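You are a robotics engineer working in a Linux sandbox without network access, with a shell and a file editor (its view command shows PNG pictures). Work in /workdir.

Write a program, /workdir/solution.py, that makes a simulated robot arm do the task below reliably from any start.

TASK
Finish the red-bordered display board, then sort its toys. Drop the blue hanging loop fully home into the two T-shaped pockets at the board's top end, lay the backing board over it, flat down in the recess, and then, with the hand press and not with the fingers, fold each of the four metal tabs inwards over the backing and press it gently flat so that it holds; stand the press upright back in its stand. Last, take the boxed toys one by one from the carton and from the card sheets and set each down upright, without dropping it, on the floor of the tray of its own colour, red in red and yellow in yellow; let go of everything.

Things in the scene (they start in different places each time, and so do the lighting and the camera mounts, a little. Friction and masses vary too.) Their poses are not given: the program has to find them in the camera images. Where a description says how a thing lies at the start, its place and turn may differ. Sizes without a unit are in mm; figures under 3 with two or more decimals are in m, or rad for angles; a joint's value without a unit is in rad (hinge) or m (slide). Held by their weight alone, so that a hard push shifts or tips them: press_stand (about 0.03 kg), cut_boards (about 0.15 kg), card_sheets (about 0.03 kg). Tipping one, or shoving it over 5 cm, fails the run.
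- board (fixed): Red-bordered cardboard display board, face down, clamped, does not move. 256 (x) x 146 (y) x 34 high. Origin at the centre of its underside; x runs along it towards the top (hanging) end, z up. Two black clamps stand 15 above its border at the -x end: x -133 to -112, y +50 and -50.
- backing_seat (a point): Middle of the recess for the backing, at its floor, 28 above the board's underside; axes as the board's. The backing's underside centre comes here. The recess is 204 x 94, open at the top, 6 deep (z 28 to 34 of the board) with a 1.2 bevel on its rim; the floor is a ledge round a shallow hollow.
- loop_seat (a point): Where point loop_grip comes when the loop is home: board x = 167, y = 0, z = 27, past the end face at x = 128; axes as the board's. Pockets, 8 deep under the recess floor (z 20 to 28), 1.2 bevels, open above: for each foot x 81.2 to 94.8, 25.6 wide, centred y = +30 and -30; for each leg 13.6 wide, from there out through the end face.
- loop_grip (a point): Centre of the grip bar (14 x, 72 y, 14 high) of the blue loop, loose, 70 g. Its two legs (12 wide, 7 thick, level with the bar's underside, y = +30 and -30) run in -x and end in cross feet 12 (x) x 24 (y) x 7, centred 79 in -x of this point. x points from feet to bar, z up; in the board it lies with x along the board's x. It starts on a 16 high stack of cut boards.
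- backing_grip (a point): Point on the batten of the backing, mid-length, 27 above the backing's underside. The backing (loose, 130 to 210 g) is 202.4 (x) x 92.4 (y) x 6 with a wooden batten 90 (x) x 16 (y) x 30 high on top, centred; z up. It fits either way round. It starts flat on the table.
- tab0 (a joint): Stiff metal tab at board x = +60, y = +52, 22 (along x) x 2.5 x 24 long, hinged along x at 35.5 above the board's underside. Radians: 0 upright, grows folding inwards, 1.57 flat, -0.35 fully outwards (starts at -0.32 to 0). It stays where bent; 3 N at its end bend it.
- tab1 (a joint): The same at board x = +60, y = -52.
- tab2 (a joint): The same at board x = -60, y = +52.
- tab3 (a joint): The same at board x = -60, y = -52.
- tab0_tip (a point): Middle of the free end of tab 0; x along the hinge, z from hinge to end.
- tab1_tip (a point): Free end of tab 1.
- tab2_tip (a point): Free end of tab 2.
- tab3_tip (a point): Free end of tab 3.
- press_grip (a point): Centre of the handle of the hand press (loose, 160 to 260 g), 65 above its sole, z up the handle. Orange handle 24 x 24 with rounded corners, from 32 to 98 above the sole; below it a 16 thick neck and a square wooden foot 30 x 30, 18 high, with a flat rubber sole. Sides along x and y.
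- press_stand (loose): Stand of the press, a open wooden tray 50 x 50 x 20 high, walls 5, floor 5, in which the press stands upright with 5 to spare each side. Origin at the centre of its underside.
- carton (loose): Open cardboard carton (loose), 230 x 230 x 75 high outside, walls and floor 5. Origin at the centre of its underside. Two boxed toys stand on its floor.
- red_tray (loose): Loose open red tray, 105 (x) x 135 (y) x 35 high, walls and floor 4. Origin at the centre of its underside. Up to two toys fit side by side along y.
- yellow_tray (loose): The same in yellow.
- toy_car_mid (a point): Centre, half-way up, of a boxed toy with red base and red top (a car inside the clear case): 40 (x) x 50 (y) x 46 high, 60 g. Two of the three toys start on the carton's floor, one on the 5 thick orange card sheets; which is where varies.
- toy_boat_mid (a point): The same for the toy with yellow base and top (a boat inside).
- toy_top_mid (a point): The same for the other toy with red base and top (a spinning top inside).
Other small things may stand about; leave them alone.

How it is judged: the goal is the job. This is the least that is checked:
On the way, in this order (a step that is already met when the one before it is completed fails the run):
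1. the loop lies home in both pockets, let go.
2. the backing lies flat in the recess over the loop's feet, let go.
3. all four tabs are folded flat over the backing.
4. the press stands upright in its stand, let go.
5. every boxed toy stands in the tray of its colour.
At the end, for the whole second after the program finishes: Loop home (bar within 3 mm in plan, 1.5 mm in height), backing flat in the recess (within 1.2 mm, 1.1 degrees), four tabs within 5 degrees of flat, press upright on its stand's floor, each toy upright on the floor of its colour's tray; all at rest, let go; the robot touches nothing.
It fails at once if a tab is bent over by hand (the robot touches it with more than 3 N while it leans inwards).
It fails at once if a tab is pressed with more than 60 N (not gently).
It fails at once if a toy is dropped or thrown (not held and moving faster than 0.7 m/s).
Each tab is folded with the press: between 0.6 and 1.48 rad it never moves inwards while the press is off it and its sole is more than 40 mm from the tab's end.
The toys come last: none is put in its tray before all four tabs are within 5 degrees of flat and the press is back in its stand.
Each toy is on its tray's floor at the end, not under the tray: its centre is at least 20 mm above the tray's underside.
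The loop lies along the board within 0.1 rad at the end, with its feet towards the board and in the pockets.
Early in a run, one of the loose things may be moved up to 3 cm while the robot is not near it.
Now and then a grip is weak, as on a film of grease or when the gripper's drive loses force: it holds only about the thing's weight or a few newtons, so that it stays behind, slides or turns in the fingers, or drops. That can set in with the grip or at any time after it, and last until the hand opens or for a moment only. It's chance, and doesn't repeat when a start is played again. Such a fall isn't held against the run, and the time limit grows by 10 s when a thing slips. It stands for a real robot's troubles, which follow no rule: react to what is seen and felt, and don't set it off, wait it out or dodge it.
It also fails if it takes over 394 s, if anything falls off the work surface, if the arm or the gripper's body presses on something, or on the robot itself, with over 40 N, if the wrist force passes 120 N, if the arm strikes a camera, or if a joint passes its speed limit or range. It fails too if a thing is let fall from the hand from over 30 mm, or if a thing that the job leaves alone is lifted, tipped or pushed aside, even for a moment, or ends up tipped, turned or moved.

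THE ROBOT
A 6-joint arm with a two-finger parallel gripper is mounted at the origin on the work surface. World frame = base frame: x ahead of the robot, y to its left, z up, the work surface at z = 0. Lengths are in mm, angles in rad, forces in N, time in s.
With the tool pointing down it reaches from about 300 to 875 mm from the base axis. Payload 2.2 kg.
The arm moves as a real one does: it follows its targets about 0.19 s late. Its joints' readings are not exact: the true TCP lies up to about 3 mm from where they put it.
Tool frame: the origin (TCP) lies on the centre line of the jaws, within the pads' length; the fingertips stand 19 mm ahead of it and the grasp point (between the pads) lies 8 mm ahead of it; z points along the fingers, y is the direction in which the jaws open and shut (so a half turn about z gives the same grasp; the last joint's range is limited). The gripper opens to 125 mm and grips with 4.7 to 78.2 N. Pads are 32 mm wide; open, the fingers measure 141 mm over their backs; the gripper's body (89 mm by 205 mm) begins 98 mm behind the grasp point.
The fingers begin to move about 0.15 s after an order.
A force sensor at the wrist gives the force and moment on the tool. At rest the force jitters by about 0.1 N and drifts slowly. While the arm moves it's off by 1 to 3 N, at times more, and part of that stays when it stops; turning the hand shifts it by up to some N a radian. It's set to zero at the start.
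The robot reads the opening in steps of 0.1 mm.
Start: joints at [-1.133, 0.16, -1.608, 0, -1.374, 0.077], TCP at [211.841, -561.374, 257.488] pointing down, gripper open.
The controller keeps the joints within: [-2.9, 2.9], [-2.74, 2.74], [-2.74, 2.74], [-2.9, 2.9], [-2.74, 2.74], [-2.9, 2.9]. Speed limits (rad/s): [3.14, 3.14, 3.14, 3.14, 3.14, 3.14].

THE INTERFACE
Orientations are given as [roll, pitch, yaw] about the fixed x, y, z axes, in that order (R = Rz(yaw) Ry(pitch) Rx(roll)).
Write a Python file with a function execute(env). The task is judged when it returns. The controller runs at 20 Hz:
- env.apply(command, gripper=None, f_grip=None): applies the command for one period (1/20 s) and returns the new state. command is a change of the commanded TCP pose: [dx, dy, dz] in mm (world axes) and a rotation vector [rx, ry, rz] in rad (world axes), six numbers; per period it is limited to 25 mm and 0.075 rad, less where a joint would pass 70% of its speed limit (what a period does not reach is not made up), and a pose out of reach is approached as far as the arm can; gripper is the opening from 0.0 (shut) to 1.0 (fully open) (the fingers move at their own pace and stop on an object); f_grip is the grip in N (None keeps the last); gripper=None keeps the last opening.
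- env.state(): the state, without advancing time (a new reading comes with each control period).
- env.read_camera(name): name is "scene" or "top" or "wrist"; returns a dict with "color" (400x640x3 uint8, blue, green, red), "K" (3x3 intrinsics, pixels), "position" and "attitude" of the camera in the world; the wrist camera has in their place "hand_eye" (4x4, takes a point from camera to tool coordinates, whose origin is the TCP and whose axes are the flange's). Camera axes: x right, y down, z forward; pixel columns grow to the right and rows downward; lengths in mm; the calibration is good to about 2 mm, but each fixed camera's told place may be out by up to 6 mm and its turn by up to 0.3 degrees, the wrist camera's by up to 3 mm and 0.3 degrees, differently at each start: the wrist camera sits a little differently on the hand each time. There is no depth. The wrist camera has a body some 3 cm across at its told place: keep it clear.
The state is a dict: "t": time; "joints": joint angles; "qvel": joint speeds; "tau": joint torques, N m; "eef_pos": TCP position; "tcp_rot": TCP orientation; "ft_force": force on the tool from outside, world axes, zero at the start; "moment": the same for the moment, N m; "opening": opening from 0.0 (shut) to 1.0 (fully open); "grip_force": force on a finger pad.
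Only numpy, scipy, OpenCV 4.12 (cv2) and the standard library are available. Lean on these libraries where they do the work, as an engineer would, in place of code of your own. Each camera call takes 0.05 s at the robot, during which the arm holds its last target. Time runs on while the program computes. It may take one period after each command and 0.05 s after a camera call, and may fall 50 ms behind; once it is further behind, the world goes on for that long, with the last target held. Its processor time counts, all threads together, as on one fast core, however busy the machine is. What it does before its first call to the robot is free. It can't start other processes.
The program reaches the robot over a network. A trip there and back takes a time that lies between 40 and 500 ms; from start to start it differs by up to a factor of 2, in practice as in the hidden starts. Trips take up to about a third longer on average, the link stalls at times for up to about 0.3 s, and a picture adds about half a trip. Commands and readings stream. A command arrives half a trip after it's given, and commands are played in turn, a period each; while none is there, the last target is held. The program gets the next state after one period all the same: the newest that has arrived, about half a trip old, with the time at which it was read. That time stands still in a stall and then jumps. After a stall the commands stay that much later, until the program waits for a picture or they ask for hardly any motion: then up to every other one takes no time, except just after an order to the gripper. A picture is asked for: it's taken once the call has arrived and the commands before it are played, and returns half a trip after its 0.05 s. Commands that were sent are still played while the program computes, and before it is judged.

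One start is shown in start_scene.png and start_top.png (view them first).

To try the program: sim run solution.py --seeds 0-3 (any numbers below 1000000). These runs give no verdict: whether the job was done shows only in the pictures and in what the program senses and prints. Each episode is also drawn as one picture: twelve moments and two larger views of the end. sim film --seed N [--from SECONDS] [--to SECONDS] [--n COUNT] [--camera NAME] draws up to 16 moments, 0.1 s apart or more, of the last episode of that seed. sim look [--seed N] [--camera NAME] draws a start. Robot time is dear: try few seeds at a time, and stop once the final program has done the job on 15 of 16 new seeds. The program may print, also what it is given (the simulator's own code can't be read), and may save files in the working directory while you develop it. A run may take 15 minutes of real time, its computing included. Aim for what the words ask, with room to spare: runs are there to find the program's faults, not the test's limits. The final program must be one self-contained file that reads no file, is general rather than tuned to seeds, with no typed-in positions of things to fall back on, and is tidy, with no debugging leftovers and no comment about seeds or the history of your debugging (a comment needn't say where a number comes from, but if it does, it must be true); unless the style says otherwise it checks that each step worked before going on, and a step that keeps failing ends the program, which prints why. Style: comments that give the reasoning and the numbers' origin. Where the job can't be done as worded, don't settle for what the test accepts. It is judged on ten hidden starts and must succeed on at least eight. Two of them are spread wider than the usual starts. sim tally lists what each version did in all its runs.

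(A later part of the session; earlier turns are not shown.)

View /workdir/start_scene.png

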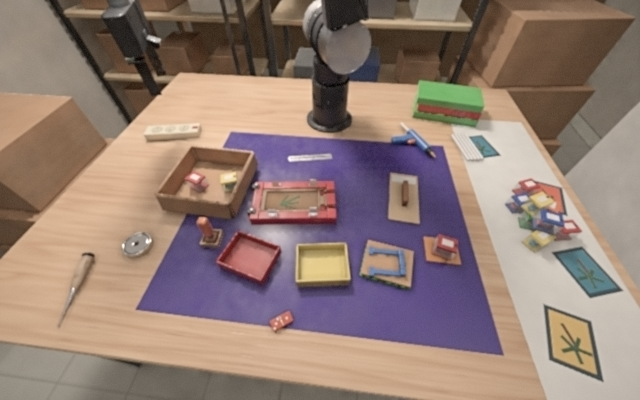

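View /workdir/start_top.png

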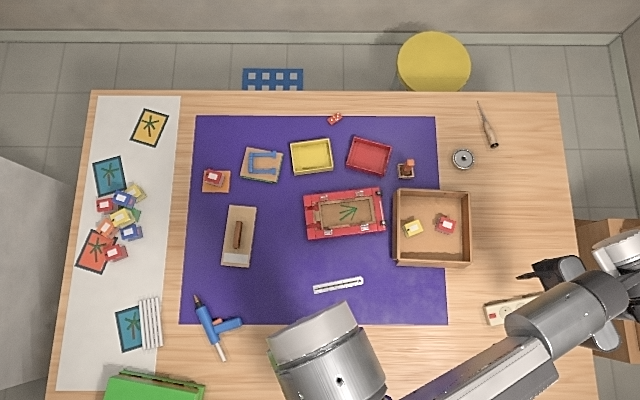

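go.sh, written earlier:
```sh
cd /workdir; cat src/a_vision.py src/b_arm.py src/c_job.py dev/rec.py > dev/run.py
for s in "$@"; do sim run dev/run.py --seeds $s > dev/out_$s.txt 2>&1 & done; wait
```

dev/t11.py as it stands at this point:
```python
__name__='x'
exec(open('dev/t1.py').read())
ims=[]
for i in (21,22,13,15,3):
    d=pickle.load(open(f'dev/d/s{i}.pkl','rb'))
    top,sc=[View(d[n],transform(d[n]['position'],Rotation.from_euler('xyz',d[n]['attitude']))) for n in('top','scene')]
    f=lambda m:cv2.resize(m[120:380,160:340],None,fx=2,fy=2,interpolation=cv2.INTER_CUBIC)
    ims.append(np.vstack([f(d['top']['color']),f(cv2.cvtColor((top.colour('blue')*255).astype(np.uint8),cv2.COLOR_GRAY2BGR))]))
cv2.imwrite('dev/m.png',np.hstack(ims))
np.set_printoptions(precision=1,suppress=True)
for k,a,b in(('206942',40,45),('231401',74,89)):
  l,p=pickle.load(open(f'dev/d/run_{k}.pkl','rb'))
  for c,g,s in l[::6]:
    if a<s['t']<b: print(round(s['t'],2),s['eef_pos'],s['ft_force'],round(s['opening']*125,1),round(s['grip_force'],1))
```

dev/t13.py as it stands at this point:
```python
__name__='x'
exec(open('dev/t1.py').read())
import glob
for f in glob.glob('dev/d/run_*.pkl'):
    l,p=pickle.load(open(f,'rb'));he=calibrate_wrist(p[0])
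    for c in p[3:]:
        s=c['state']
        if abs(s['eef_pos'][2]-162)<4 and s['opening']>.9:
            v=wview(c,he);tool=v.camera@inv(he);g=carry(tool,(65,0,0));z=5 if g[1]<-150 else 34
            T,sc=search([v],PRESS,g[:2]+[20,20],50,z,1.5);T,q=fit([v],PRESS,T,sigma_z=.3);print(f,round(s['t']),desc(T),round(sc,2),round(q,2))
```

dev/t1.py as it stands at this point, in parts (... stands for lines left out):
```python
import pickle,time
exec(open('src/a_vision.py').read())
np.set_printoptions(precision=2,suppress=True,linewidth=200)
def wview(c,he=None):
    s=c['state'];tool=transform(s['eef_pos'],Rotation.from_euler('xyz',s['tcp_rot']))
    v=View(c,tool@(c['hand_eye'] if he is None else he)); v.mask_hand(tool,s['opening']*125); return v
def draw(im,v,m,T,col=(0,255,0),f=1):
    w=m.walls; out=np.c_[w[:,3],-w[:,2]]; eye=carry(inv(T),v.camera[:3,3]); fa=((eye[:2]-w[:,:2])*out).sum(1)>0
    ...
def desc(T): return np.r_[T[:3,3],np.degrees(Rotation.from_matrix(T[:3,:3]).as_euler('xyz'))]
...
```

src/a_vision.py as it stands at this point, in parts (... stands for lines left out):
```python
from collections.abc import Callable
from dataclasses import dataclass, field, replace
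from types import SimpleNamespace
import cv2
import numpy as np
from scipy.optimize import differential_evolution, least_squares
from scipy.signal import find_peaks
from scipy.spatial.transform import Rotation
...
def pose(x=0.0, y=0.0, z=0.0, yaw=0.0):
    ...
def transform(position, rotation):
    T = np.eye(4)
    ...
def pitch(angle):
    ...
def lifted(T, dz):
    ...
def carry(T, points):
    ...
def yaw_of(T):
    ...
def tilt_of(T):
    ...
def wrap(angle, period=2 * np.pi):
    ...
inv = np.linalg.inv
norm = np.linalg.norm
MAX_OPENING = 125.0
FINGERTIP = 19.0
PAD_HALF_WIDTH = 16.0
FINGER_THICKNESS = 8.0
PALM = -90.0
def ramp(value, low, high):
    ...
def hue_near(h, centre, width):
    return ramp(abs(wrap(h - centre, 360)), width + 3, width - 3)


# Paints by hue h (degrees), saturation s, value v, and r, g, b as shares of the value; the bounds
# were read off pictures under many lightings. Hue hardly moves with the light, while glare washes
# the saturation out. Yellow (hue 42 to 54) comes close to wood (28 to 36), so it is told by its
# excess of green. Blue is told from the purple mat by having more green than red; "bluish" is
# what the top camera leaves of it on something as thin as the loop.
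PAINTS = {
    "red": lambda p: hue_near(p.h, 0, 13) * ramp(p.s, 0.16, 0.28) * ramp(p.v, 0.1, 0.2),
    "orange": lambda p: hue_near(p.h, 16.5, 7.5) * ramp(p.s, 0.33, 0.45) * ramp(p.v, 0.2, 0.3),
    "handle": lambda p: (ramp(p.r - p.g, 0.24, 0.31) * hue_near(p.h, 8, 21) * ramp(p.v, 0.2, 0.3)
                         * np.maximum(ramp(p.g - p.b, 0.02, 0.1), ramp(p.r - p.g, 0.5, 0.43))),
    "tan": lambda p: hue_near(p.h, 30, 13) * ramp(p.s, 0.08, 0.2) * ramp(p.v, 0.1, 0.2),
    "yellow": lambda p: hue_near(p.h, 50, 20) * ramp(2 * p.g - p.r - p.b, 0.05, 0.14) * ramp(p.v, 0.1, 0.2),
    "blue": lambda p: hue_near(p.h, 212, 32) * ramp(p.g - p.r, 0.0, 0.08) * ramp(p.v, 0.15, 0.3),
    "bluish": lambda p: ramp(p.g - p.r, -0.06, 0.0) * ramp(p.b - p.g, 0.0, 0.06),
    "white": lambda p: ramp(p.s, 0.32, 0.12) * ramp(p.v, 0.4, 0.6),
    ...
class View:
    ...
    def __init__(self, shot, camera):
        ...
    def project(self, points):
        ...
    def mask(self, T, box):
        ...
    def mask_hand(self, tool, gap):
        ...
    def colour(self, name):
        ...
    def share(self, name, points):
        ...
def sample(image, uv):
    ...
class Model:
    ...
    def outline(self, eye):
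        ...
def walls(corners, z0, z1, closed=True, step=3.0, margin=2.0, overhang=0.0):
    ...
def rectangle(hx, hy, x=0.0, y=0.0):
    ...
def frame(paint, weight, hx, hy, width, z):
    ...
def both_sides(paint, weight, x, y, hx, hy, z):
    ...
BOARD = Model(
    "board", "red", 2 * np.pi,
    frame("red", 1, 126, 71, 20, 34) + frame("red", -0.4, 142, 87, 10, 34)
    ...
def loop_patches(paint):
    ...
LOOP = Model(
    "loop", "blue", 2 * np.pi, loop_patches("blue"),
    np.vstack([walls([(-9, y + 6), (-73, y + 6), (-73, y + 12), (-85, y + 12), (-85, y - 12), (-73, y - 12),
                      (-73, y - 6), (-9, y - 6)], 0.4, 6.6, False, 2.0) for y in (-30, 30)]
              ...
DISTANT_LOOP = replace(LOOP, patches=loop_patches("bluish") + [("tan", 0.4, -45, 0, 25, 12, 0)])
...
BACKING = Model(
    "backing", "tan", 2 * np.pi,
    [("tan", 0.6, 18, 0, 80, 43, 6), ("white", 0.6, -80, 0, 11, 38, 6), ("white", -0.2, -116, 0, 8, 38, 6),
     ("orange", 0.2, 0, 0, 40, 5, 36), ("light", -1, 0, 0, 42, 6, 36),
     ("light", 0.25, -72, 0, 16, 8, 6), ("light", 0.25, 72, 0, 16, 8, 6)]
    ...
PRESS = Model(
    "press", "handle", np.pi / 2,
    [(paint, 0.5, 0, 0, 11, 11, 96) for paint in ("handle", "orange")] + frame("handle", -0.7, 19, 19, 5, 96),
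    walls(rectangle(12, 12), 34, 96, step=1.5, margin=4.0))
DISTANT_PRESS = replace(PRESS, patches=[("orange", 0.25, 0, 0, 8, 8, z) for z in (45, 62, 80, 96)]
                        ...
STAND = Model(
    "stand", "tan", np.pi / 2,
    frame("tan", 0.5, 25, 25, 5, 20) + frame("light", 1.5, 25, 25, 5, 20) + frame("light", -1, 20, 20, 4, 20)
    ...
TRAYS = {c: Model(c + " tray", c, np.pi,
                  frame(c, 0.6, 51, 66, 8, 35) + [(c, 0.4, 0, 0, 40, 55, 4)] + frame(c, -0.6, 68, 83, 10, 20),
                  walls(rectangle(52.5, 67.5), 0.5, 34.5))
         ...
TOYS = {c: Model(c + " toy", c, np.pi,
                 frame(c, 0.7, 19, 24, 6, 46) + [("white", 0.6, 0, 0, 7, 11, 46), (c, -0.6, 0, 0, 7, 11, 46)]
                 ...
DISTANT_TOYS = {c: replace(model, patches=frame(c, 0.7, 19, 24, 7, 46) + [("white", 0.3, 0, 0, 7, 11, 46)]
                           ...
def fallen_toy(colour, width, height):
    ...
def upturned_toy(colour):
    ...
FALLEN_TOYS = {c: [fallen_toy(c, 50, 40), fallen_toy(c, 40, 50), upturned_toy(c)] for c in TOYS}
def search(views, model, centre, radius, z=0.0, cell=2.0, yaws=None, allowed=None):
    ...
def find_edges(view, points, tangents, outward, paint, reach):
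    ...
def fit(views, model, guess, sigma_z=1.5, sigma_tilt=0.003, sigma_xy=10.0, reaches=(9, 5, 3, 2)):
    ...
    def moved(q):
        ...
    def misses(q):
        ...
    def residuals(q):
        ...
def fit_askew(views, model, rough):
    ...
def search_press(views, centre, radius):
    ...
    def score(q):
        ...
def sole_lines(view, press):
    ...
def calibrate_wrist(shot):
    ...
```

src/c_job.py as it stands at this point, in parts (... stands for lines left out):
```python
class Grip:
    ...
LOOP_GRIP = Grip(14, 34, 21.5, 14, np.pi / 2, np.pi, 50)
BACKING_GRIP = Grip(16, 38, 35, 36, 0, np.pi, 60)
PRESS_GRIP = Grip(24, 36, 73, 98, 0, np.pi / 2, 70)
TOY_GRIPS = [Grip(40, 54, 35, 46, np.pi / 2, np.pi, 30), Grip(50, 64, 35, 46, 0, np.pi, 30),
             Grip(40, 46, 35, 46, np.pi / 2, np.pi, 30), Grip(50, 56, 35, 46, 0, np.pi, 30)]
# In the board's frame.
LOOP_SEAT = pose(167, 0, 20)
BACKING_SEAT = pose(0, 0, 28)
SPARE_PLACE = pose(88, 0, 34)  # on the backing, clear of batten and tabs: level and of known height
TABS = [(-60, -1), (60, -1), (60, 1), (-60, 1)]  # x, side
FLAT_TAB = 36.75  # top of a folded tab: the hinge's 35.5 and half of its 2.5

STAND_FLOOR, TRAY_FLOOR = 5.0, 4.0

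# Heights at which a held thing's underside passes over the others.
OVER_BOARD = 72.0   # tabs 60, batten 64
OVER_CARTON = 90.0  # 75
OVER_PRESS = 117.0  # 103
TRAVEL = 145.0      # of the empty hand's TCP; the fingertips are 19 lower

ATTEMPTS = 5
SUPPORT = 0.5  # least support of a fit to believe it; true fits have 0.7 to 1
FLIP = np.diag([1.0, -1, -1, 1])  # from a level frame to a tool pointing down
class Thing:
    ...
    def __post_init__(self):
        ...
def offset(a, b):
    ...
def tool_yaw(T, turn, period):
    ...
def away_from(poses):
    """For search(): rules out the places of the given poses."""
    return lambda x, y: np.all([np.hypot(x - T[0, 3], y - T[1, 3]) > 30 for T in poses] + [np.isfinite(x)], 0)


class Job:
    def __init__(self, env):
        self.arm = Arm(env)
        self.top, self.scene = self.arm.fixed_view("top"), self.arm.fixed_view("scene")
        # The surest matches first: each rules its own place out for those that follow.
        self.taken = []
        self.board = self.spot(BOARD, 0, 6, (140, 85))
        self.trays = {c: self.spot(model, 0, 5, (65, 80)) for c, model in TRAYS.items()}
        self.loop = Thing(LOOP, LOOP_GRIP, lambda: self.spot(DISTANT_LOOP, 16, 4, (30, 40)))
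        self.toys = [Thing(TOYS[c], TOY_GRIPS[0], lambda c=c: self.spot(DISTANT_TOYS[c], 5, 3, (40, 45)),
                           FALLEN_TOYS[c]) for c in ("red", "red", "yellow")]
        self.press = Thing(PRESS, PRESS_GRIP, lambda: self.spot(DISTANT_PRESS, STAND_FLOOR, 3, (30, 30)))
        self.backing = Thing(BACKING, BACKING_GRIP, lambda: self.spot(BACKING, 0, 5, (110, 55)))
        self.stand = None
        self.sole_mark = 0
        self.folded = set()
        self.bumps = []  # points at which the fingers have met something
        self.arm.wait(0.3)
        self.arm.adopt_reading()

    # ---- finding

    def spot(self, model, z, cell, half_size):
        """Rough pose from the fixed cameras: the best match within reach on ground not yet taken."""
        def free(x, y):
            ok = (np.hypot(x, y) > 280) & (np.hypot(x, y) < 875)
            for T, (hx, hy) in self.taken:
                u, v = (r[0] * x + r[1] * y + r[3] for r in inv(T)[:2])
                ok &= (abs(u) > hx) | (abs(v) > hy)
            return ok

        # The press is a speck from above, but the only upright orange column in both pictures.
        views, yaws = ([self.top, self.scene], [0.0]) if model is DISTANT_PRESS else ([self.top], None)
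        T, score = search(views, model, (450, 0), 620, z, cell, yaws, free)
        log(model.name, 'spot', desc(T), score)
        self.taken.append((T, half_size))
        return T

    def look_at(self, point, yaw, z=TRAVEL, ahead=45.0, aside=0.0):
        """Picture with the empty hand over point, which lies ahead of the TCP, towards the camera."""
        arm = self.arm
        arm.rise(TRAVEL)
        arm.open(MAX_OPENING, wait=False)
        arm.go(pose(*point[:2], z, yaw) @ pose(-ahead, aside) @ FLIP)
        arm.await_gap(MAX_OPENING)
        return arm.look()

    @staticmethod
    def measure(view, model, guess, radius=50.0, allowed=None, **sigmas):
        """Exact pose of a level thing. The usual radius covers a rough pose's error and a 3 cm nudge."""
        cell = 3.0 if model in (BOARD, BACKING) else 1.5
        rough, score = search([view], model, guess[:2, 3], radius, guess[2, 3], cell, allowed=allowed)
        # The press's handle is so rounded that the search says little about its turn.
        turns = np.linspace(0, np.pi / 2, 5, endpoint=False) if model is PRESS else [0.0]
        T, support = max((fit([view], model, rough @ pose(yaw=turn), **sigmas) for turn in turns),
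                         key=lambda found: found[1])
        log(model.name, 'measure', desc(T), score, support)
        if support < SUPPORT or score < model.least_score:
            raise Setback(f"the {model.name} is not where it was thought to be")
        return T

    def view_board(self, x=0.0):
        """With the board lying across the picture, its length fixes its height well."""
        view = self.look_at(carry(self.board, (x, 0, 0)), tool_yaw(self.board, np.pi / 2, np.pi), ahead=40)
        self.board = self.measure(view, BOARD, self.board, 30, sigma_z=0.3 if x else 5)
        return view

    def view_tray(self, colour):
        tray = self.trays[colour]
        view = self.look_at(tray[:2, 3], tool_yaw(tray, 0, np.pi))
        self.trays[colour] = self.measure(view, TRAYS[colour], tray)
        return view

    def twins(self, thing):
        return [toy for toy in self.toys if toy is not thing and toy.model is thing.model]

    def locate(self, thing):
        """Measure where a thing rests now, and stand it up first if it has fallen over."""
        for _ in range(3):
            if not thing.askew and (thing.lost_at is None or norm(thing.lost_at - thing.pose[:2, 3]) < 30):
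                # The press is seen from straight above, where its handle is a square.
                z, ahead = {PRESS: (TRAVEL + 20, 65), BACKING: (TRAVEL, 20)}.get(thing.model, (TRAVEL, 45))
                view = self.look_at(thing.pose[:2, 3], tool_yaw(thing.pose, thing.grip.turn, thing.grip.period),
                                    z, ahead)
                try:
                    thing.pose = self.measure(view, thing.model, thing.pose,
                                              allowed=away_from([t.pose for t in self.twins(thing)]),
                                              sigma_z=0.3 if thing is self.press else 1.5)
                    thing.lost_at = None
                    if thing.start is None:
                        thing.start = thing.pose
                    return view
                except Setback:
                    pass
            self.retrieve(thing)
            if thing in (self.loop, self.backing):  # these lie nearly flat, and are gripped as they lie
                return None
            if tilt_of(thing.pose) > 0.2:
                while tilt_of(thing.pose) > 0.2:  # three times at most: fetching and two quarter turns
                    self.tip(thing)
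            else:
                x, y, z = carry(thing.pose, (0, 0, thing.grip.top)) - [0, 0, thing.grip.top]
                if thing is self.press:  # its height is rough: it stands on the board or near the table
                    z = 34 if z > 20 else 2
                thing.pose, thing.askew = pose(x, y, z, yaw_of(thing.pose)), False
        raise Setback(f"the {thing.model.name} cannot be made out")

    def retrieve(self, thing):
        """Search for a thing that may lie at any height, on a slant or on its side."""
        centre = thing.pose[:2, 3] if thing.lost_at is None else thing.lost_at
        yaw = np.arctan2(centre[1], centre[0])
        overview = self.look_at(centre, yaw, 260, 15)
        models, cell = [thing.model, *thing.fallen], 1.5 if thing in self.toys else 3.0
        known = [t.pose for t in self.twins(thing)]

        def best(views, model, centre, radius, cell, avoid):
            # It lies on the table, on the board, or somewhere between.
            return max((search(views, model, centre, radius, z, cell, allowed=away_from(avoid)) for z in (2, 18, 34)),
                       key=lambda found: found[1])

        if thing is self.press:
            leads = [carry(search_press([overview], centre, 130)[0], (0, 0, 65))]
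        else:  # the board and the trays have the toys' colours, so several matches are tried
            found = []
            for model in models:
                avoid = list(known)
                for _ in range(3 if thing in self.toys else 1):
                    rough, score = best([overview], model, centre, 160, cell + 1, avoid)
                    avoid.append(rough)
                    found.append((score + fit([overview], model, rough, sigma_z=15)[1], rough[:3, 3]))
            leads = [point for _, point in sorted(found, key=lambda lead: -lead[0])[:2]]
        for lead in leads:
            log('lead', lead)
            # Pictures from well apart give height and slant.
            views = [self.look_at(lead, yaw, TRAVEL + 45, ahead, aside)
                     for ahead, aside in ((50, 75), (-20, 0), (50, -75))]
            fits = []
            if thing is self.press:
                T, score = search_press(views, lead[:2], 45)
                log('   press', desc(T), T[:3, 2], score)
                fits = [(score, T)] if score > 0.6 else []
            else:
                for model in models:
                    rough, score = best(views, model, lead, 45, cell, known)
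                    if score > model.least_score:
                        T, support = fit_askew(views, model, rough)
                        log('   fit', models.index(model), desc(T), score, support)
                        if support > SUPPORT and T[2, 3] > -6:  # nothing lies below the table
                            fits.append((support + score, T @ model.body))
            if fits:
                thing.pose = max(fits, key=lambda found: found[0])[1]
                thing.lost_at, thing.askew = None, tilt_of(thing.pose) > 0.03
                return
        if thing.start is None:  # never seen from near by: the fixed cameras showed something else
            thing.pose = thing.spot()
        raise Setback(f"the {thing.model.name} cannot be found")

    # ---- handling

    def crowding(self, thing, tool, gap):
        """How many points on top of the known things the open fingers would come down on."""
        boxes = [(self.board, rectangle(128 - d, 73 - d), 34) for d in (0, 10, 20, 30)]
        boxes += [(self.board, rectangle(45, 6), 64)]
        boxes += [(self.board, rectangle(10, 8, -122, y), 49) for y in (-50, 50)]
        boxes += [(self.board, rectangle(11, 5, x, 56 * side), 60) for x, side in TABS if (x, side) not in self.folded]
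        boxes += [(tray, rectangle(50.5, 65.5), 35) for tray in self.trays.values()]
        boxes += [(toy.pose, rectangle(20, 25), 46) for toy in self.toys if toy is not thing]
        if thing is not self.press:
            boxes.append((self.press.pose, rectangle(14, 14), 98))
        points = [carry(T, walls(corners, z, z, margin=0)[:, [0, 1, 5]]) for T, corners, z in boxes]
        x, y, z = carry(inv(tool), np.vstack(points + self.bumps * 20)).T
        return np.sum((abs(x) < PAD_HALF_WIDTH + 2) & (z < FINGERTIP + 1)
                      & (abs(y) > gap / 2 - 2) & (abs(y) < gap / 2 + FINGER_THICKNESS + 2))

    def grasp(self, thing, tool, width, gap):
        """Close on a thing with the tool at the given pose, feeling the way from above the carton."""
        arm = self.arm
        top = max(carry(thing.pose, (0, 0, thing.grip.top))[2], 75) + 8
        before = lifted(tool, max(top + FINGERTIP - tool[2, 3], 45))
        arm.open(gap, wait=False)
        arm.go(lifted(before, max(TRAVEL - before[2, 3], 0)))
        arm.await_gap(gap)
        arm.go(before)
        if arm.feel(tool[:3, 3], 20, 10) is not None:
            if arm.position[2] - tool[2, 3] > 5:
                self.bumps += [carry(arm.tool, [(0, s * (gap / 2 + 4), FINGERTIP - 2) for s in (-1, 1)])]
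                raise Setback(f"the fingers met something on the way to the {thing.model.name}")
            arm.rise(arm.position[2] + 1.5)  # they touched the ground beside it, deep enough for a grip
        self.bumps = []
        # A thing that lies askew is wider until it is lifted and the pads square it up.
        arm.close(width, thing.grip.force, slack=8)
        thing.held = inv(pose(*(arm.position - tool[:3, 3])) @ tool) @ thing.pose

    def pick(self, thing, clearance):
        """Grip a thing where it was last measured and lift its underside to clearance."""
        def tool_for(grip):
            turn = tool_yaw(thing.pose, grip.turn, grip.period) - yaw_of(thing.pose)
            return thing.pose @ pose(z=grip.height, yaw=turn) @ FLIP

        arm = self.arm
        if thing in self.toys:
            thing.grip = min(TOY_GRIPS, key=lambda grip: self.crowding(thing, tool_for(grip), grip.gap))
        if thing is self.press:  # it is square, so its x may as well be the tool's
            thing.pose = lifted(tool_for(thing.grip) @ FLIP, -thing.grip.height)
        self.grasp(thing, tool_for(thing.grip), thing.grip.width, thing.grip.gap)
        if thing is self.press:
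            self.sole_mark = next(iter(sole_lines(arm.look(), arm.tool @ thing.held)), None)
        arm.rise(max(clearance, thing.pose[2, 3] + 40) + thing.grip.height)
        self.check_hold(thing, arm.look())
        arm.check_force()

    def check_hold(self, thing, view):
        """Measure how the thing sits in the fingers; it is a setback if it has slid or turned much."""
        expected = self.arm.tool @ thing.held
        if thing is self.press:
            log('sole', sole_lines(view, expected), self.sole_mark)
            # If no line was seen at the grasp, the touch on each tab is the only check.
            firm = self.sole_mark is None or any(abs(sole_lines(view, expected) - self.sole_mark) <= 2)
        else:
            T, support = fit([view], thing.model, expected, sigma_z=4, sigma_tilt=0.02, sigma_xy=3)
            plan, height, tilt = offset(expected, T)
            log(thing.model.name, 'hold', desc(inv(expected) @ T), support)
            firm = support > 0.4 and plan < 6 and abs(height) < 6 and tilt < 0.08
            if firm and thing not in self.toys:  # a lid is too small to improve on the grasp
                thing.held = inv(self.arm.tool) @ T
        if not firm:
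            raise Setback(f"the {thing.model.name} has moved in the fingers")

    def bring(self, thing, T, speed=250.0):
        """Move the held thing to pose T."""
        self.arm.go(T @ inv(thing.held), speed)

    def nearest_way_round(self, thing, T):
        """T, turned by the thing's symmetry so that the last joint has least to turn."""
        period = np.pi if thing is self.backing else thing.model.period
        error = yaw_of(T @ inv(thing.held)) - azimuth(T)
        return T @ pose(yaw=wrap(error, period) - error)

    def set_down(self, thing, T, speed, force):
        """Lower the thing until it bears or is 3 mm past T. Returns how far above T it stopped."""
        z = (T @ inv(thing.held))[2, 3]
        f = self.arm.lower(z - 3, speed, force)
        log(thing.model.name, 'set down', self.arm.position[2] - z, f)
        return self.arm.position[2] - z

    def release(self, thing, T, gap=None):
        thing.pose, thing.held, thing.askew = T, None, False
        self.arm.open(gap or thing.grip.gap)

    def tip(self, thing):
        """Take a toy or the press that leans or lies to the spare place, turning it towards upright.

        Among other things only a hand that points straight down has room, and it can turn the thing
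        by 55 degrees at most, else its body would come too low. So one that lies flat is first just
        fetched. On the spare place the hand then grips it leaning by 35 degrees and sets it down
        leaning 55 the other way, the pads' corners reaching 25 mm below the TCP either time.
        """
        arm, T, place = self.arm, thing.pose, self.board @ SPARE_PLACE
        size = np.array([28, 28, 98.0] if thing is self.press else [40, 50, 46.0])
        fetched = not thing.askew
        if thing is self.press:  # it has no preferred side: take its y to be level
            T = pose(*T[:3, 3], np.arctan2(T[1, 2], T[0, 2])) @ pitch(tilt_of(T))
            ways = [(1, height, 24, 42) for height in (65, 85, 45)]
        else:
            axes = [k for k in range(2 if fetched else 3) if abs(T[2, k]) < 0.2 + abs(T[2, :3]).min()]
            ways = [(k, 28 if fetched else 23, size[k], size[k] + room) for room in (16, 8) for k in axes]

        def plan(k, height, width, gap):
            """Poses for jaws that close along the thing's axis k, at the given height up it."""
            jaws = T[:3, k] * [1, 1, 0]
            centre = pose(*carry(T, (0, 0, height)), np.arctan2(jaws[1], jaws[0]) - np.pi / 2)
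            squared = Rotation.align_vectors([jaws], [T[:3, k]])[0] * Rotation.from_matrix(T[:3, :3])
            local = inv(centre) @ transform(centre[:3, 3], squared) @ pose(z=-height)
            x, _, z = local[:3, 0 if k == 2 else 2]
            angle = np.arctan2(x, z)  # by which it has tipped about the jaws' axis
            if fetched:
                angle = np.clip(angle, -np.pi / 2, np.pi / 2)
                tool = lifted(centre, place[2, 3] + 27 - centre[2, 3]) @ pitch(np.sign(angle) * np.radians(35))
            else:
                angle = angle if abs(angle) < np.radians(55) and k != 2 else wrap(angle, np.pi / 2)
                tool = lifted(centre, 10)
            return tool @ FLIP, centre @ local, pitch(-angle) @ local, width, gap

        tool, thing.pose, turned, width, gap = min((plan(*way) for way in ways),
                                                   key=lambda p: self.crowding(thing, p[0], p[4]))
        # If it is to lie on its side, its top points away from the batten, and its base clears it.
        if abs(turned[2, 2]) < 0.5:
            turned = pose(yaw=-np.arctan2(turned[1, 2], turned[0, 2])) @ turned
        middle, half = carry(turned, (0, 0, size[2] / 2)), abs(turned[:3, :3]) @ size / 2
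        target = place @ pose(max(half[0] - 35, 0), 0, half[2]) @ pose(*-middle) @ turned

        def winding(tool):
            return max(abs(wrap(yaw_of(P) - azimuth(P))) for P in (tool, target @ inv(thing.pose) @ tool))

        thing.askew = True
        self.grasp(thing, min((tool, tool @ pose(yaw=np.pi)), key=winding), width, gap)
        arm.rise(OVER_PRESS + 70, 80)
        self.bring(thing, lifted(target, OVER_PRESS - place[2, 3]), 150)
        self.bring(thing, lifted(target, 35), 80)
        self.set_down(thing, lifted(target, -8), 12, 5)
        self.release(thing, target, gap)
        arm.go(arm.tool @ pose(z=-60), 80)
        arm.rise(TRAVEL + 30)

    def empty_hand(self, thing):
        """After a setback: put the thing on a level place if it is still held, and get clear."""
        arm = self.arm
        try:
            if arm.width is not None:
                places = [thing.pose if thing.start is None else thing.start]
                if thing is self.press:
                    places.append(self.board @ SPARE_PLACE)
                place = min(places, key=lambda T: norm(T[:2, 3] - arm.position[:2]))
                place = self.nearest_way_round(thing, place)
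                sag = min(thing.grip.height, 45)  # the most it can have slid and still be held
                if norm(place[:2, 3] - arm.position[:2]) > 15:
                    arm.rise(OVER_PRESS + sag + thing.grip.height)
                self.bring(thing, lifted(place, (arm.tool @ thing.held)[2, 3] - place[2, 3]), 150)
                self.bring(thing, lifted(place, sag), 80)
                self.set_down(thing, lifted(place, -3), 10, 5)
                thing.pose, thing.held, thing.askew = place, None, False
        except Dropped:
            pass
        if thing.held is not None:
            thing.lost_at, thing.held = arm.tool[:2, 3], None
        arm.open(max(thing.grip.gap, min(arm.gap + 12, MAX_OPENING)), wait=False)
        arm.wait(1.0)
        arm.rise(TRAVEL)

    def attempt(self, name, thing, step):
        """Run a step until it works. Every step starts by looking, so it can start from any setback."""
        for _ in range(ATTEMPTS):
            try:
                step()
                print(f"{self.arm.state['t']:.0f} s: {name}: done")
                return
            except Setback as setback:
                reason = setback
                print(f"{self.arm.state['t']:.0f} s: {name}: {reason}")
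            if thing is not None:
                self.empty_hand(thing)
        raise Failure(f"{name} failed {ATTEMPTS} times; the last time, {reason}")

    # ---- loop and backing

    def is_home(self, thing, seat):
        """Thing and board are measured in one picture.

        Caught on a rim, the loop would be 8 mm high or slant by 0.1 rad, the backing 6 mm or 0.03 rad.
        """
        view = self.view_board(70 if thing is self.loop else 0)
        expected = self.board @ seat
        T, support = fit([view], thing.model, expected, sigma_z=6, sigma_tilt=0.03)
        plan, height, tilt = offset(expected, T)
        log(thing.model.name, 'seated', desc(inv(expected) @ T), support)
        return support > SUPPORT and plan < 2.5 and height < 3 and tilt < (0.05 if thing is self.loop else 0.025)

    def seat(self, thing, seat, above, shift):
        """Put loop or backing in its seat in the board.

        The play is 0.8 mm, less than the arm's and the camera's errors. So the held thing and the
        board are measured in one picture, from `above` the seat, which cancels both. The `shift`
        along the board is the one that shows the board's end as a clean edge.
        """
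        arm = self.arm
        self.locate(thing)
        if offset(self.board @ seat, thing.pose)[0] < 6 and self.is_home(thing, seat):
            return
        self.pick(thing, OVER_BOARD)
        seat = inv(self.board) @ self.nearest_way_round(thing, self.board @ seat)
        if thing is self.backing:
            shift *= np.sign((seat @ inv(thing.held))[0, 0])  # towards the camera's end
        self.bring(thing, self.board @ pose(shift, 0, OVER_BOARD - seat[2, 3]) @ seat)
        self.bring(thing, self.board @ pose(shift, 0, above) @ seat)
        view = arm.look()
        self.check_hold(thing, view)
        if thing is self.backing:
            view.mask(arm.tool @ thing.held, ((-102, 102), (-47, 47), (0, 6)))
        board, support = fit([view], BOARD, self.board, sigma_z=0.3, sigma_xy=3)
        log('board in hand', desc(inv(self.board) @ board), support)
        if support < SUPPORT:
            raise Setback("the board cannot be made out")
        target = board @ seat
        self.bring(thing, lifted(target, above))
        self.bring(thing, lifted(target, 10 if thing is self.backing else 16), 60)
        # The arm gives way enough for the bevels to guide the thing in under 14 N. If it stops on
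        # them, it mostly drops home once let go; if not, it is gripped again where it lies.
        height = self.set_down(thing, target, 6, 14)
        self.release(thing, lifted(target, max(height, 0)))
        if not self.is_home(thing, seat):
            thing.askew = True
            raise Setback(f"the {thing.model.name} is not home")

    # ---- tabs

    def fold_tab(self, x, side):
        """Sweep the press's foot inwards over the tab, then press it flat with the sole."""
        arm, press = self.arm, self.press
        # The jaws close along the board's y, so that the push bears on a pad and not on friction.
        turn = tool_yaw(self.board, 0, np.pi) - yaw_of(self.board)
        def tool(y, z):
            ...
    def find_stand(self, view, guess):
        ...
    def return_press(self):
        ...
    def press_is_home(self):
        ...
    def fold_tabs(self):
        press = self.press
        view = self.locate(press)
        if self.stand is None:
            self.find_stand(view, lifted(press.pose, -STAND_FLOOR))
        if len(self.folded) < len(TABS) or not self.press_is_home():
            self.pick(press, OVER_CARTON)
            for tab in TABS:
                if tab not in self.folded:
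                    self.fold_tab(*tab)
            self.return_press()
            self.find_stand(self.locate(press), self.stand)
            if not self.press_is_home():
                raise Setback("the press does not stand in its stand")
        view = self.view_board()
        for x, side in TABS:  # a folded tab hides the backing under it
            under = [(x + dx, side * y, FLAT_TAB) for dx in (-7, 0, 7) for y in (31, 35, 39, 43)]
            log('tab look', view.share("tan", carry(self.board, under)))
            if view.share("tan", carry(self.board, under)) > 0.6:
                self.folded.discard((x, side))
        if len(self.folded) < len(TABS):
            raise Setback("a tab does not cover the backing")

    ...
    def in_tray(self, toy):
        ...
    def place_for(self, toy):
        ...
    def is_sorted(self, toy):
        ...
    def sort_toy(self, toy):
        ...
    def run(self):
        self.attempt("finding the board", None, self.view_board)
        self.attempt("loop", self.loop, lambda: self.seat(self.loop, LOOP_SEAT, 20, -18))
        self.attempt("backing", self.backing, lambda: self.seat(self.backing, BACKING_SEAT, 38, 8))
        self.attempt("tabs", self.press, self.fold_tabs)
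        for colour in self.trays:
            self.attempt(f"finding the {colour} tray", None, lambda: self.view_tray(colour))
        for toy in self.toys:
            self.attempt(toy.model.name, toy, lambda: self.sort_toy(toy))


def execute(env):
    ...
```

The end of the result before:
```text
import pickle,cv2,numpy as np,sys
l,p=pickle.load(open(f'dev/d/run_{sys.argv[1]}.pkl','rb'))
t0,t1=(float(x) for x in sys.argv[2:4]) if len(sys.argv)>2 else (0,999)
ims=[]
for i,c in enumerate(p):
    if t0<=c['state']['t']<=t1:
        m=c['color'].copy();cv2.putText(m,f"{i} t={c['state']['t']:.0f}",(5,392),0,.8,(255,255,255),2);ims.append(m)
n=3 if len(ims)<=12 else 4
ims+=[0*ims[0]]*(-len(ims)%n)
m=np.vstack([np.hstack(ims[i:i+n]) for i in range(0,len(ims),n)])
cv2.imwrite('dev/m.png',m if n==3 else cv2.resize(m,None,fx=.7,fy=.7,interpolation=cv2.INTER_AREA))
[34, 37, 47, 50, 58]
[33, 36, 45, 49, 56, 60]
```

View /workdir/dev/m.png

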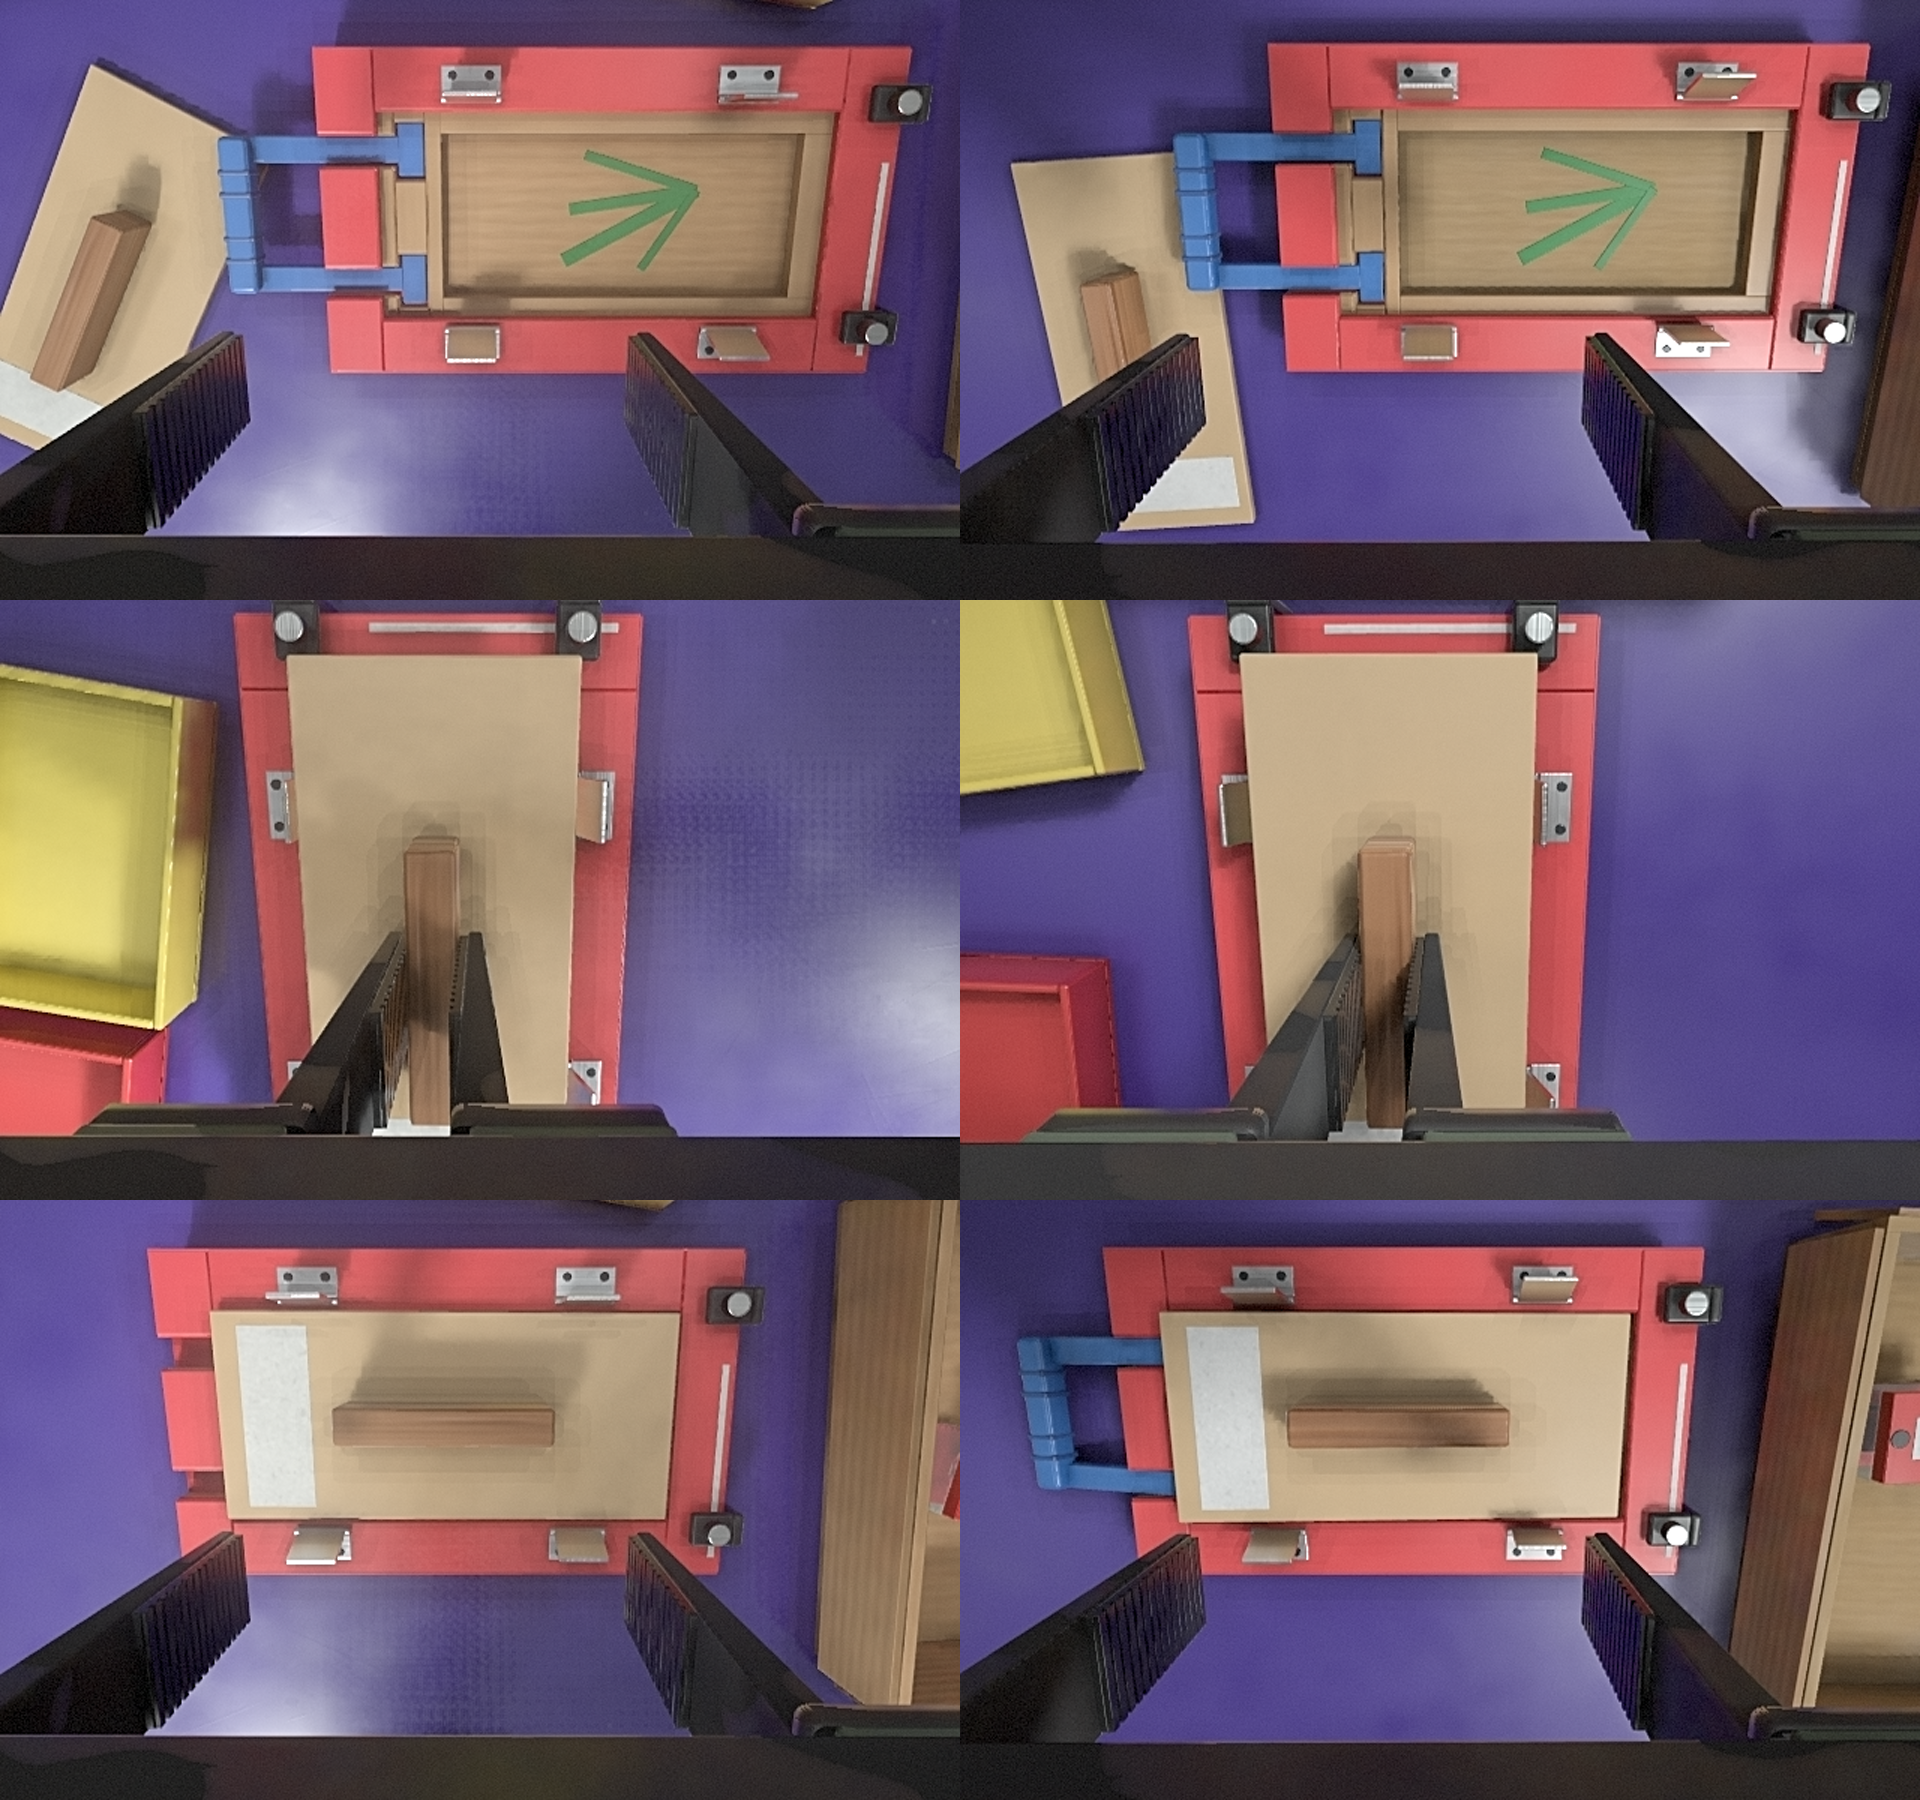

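```bash
cd /workdir; cat > dev/t17.py <<'E'
__name__='x'
exec(open('dev/t1.py').read())
import glob
B2=replace(BOARD,patches=BOARD.patches[:-4]+both_sides("red", 0.15, 90, 30, 6, 9, 20) + both_sides("red", -0.3, -122, 50, 9, 7, 49)+ both_sides("dark", 0.15, -122, 50, 9, 7, 49))
def mg(v,c,r,cell,m):
    T,s=search([v],m,c,r,0,cell);y=yaw_of(T)
    return np.r_[np.degrees(y),s-search([v],m,T[:2,3],20,0,cell,y+np.pi+np.linspace(-.1,.1,5))[1]]
o=[]
for i in range(24):
    d=pickle.load(open(f'dev/d/s{i}.pkl','rb'))
    v=View(d['top'],transform(d['top']['position'],Rotation.from_euler('xyz',d['top']['attitude'])))
    o.append(np.r_[mg(v,(500,0),200,6,BOARD),mg(v,(500,0),200,6,B2)])
print(np.array(o).T)
for f in sorted(glob.glob('dev/d/run_*.pkl')):
  l,p=pickle.load(open(f,'rb'));he=calibrate_wrist(p[0]);v=wview(p[3],he)
  print(f,mg(v,(500,0),90,3,BOARD),mg(v,(500,0),90,3,B2))
E
python3 dev/t17.py
```

```text
[[ 79.2  100.8   79.2   93.6   79.2   86.4   86.4   86.4   93.6   93.6   86.4   79.2   86.4   86.4   93.6   79.2   86.4   86.4   79.2   79.2   86.4   79.2   93.6   79.2 ]
 [  0.17   0.12   0.1    0.12   0.09   0.19   0.15   0.17   0.13   0.19   0.13   0.08   0.08   0.19   0.12   0.11   0.13   0.21   0.06   0.07   0.05   0.1    0.14   0.12]
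 [ 79.2  100.8   86.4   93.6   79.2   86.4   86.4   86.4   93.6   93.6   86.4   79.2   86.4   86.4   93.6   79.2   86.4   86.4   79.2   79.2   93.6   86.4   93.6   86.4 ]
 [  0.18   0.18   0.11   0.2    0.08   0.22   0.22   0.21   0.17   0.25   0.14   0.08   0.08   0.26   0.13   0.14   0.19   0.26   0.11   0.07   0.14   0.13   0.21   0.15]]
dev/d/run_206942.pkl [97.2   0.23] [97.2   0.23]
dev/d/run_207998.pkl [82.8  0.2] [82.8   0.21]
dev/d/run_216776.pkl [86.4   0.19] [86.4   0.18]
dev/d/run_216895.pkl [0. 0.] [0. 0.]
dev/d/run_218371.pkl [82.8   0.22] [82.8   0.27]
dev/d/run_221930.pkl [93.6   0.16] [93.6   0.19]
dev/d/run_224448.pkl [82.8   0.04] [82.8   0.04]
dev/d/run_227565.pkl [97.2   0.24] [97.2   0.24]
dev/d/run_231401.pkl [90.    0.22] [90.    0.26]
dev/d/run_234046.pkl [82.8   0.23] [82.8   0.23]
dev/d/run_238781.pkl [82.8   0.23] [82.8   0.25]
dev/d/run_241229.pkl [86.4   0.22] [86.4   0.24]
dev/d/run_244062.pkl [90.    0.18] [90.    0.19]
```

```bash
cd /workdir; python3 - <<'E'
p='src/a_vision.py';s=open(p).read()
s=s.replace('''    "white": lambda''','''    "mat": lambda p: hue_near(p.h, 257, 20) * ramp(p.s, 0.03, 0.08),
    "white": lambda''')
open(p,'w').write(s)
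p='src/c_job.py';s=open(p).read()
a=s.index('    def view_board(');b=s.index('    def view_tray(')
s=s[:a]+'''    def look_at_board(self, x=0.0):
        """With the board lying across the picture, its length fixes its height well."""
        return self.look_at(carry(self.board, (x, 0, 0)), tool_yaw(self.board, np.pi / 2, np.pi), ahead=40)

    def find_board(self):
        view = self.look_at_board()
        T = self.measure(view, BOARD, self.board, 30, sigma_z=5)
        # Its outline is the same either way round; the clamps, which hide its red, tell the ends apart.
        clamps = [(x, y, 42) for x in (-124, -118) for y in (-53, -47, 47, 53)]
        T = min((T, T @ pose(yaw=np.pi)), key=lambda T: view.share("red", carry(T, clamps)))
        log('clamps', view.share("red", carry(T, clamps)), view.share("red", carry(T @ pose(yaw=np.pi), clamps)))
        self.board = fit([view], BOARD, T, sigma_z=5)[0]

    def view_board(self, x=0.0):
        """A picture, and the board's pose in it. The board is fixed, but the arm's error is not."""
        view = self.look_at_board(x)
        board, support = fit([view], BOARD, self.board, sigma_z=0.3, sigma_xy=3, reaches=(5, 3, 2))
        log('board', desc(inv(self.board) @ board), support)
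        return view, board if support > SUPPORT else self.board

'''+s[b:]
s=s.replace('''        view = self.view_board(70 if thing is self.loop else 0)
        expected = self.board @ seat
''','''        view, board = self.view_board(70 if thing is self.loop else 0)
        if thing is self.loop and self.backing.start is not None:  # the backing may lie over its feet
            view.mask(self.backing.pose, BACKING_SLAB)
        expected = board @ seat
''')
s=s.replace("((-102, 102), (-47, 47), (0, 6)))","BACKING_SLAB)")
s=s.replace('''STAND_FLOOR, TRAY_FLOOR = 5.0, 4.0
''','''STAND_FLOOR, TRAY_FLOOR = 5.0, 4.0
BACKING_SLAB = ((-102, 102), (-47, 47), (0, 6))  # in its own frame
''')
s=s.replace('''        view = self.view_board()
        for x, side in TABS:  # a folded tab hides the backing under it''','''        view, board = self.view_board()
        for x, side in TABS:  # a folded tab hides the backing under it''').replace('carry(self.board, under)','carry(board, under)')
s=s.replace('''None, self.view_board)
        self.attempt("loop", self.loop, lambda: self.seat(self.loop, LOOP_SEAT, 20, -18))
        self.attempt("backing", self.backing, lambda: self.seat(self.backing, BACKING_SEAT, 38, 8))''','''None, self.find_board)
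        self.attempt("loop", self.loop, self.seat_loop)
        self.attempt("backing", self.backing, self.seat_backing)''')
s=s.replace('''    # ---- tabs
''','''    def seat_loop(self):
        self.seat(self.loop, LOOP_SEAT, 20, -18)

    def seat_backing(self):
        backing = self.backing
        # A backing that has been handled before may have fallen on the loop and levered it out.
        if backing.start is not None and not self.is_home(self.loop, LOOP_SEAT):
            self.locate(backing)
            if offset(backing.start, backing.pose)[0] > 30:
                self.pick(backing, OVER_BOARD)
                self.empty_hand(backing)
            self.attempt("loop", self.loop, self.seat_loop)
        self.seat(backing, BACKING_SEAT, 38, 8)
        if not self.is_home(self.loop, LOOP_SEAT):
            raise Setback("the loop is no longer home")

    # ---- tabs
''')
s=s.replace('''    def pick(self, thing, clearance):
''','''    def way_out(self, backing):
        """Where the backing must slide to before it is lifted, or None if nothing is over it.

        It may lie under the seated loop, which stands out from the board 20 mm above the table.
        The way out is the shortest slide that ends 8 mm clear of the loop and crosses only bare mat.
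        """
        def overlaps(T, corners):
            a, b = (carry(P, np.c_[c, np.zeros(4)])[:, :2].astype(np.float32)
                    for P, c in ((T, rectangle(101.2, 46.2)), (self.board, corners)))
            return cv2.intersectConvexConvex(a, b)[0] > 0

        T, loop = backing.pose, rectangle(23 + 8, 36 + 8, 151)
        if T[2, 3] > 10 or not overlaps(T, loop):
            return None
        view = self.look_at(T[:2, 3], tool_yaw(T, 0, np.pi), 240, 15)
        grid = np.stack(np.meshgrid(np.linspace(-105, 105, 43), np.linspace(-50, 50, 21), 0), -1).reshape(-1, 3)

        def cost(shift):
            points = grid + shift
            swept = points[(abs(points[:, 0]) > 105) | (abs(points[:, 1]) > 50)]
            covered = len(swept) * (1 - view.share("mat", carry(T, swept)))
            return norm(shift) + 5 * covered + 1000 * overlaps(T @ pose(*shift), rectangle(130, 75))

        shifts = [d * np.array([np.cos(a), np.sin(a), 0]) for d in range(5, 125, 5) for a in np.arange(24) * np.pi / 12]
        shift = min((s for s in shifts if not overlaps(T @ pose(*s), loop)), key=cost)
        log('way out', shift, cost(shift))
        return T @ pose(*shift)

    def pick(self, thing, clearance):
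''')
s=s.replace('''        self.grasp(thing, tool_for(thing.grip), thing.grip.width, thing.grip.gap)
''','''        clear = self.way_out(thing) if thing is self.backing else None
        self.grasp(thing, tool_for(thing.grip), thing.grip.width, thing.grip.gap)
        if clear is not None:  # 7 mm up, it is as far from the table as from the loop
            self.bring(thing, lifted(thing.pose, 7))
            self.bring(thing, lifted(clear, 7), 50)
            thing.start = clear
            self.check_hold(thing, arm.look())
''')
s=s.replace('''                sag = min(thing.grip.height, 45)  # the most it can have slid and still be held
                if norm(place[:2, 3] - arm.position[:2]) > 15:
                    arm.rise(OVER_PRESS + sag + thing.grip.height)
                self.bring(thing, lifted(place, (arm.tool @ thing.held)[2, 3] - place[2, 3]), 150)
                self.bring(thing, lifted(place, sag), 80)
''','''                sag = min(thing.grip.height, 45)  # the most it can have slid and still be held
                if norm(place[:2, 3] - arm.position[:2]) > 15:
                    arm.rise(OVER_PRESS + sag + thing.grip.height)
                height = arm.position[2] - (place @ inv(thing.held))[2, 3]
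                self.bring(thing, lifted(place, height), 150)
                self.bring(thing, lifted(place, min(height, sag)), 80)
''')
open(p,'w').write(s)
E
sh dev/go.sh 101 102 103 104; for s in 101 102 103 104; do echo == $s; cut -c1-150 dev/out_$s.txt | grep  "^    [0-9G]\|peaks\|seed\|way out\|clamps\|seated\|key\|Error\|line"; done
```

```text
== 101
seed 101: ran (233.78 s, 3.3 s of it while the program computed)
  peaks (forces smoothed over 0.04 s; joint_speed as a share of its limit): {'wrist_N': 22.18, 'joint_speed': 0.49}
          clamps 0.0842936 0.95571744
    8 s: finding the board: done
          loop seated [-0.27 -1.    0.3   0.18  0.22 -0.1 ] 0.79
    32 s: loop: done
          way out [ 0. 15.  0.] 15.0
          backing seated [-0.41  0.74  0.04  0.33  0.12 -0.  ] 1.0
          loop seated [-0.21 -0.96  0.64  0.18  0.09  0.01] 0.74
    63 s: backing: done
    137 s: tabs: done
    140 s: finding the red tray: done
    143 s: finding the yellow tray: done
    169 s: red toy: done
    180 s: red toy: the fingers have closed on nothing
    206 s: red toy: done
    232 s: yellow toy: done
    key 221930
seed 101 drawn, picture: /workdir/pics/film_69_101.png
== 102
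seed 102: ran (266.94 s, 3.39 s of it while the program computed)
  peaks (forces smoothed over 0.04 s; joint_speed as a share of its limit): {'wrist_N': 21.76, 'joint_speed': 0.5}
          clamps 0.045755092 1.0
    8 s: finding the board: done
    19 s: loop: the grip is down to 14 N
    30 s: loop: the grip is down to 3 N
          loop seated [ 0.27 -0.78 -0.02 -0.11 -0.49  0.21] 0.88
    56 s: loop: done
    67 s: backing: the grip is down to 5 N
          loop seated [ 0.16 -0.77  0.44  0.01 -0.67  0.13] 0.88
          backing seated [-0.63  0.9   0.47 -0.09 -0.44  0.06] 1.0
          loop seated [ 0.5  -0.74 -0.46 -0.   -0.33  0.19] 0.85
    102 s: backing: done
    180 s: tabs: done
    183 s: finding the red tray: done
    186 s: finding the yellow tray: done
    213 s: red toy: done
    240 s: red toy: done
    265 s: yellow toy: done
    key 216776
seed 102 drawn, picture: /workdir/pics/film_67_102.png
== 103
seed 103: ran (259.81 s, 3.02 s of it while the program computed)
  peaks (forces smoothed over 0.04 s; joint_speed as a share of its limit): {'wrist_N': 22.85, 'joint_speed': 0.47}
          clamps 0.26666725 0.978999
    8 s: finding the board: done
          loop seated [ 0.2  -0.7  -0.48  0.28  0.03  0.21] 0.78
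    34 s: loop: done
          way out [-6.47 24.15  0.  ] 25.0
    47 s: backing: the grip is down to 7 N
          loop seated [ 0.16 -0.73 -0.22  0.12  0.08  0.23] 0.79
          way out [-6.47 24.15  0.  ] 25.0
          backing seated [-0.29  0.61  0.21  0.28 -0.05  0.06] 1.0
          loop seated [ 0.63 -0.58 -0.84  0.2  -0.44  0.16] 0.77
    84 s: backing: done
    94 s: tabs: the grip is down to 20 N
    173 s: tabs: done
    176 s: finding the red tray: done
    179 s: finding the yellow tray: done
    206 s: red toy: done
    233 s: red toy: done
    258 s: yellow toy: done
    key 227565
seed 103 drawn, picture: /workdir/pics/film_68_103.png
== 104
seed 104: ran (231.5 s, 3.22 s of it while the program computed)
  peaks (forces smoothed over 0.04 s; joint_speed as a share of its limit): {'wrist_N': 20.31, 'joint_speed': 0.58}
          clamps 0.16478738 0.9938764
    8 s: finding the board: done
          loop seated [-0.3  -0.87 -0.01  0.2   0.62  0.01] 0.79
    32 s: loop: done
          backing seated [-0.62 -0.69  0.09 -0.19 -0.29 -0.02] 1.0
          loop seated [-0.14 -0.96  0.   -0.12 -0.01 -0.09] 0.76
    58 s: backing: done
    130 s: tabs: done
    133 s: finding the red tray: done
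    136 s: finding the yellow tray: done
    148 s: red toy: the grip is down to 10 N
    178 s: red toy: done
    205 s: red toy: done
    230 s: yellow toy: done
    key 240526
seed 104 drawn, picture: /workdir/pics/film_66_104.png
```

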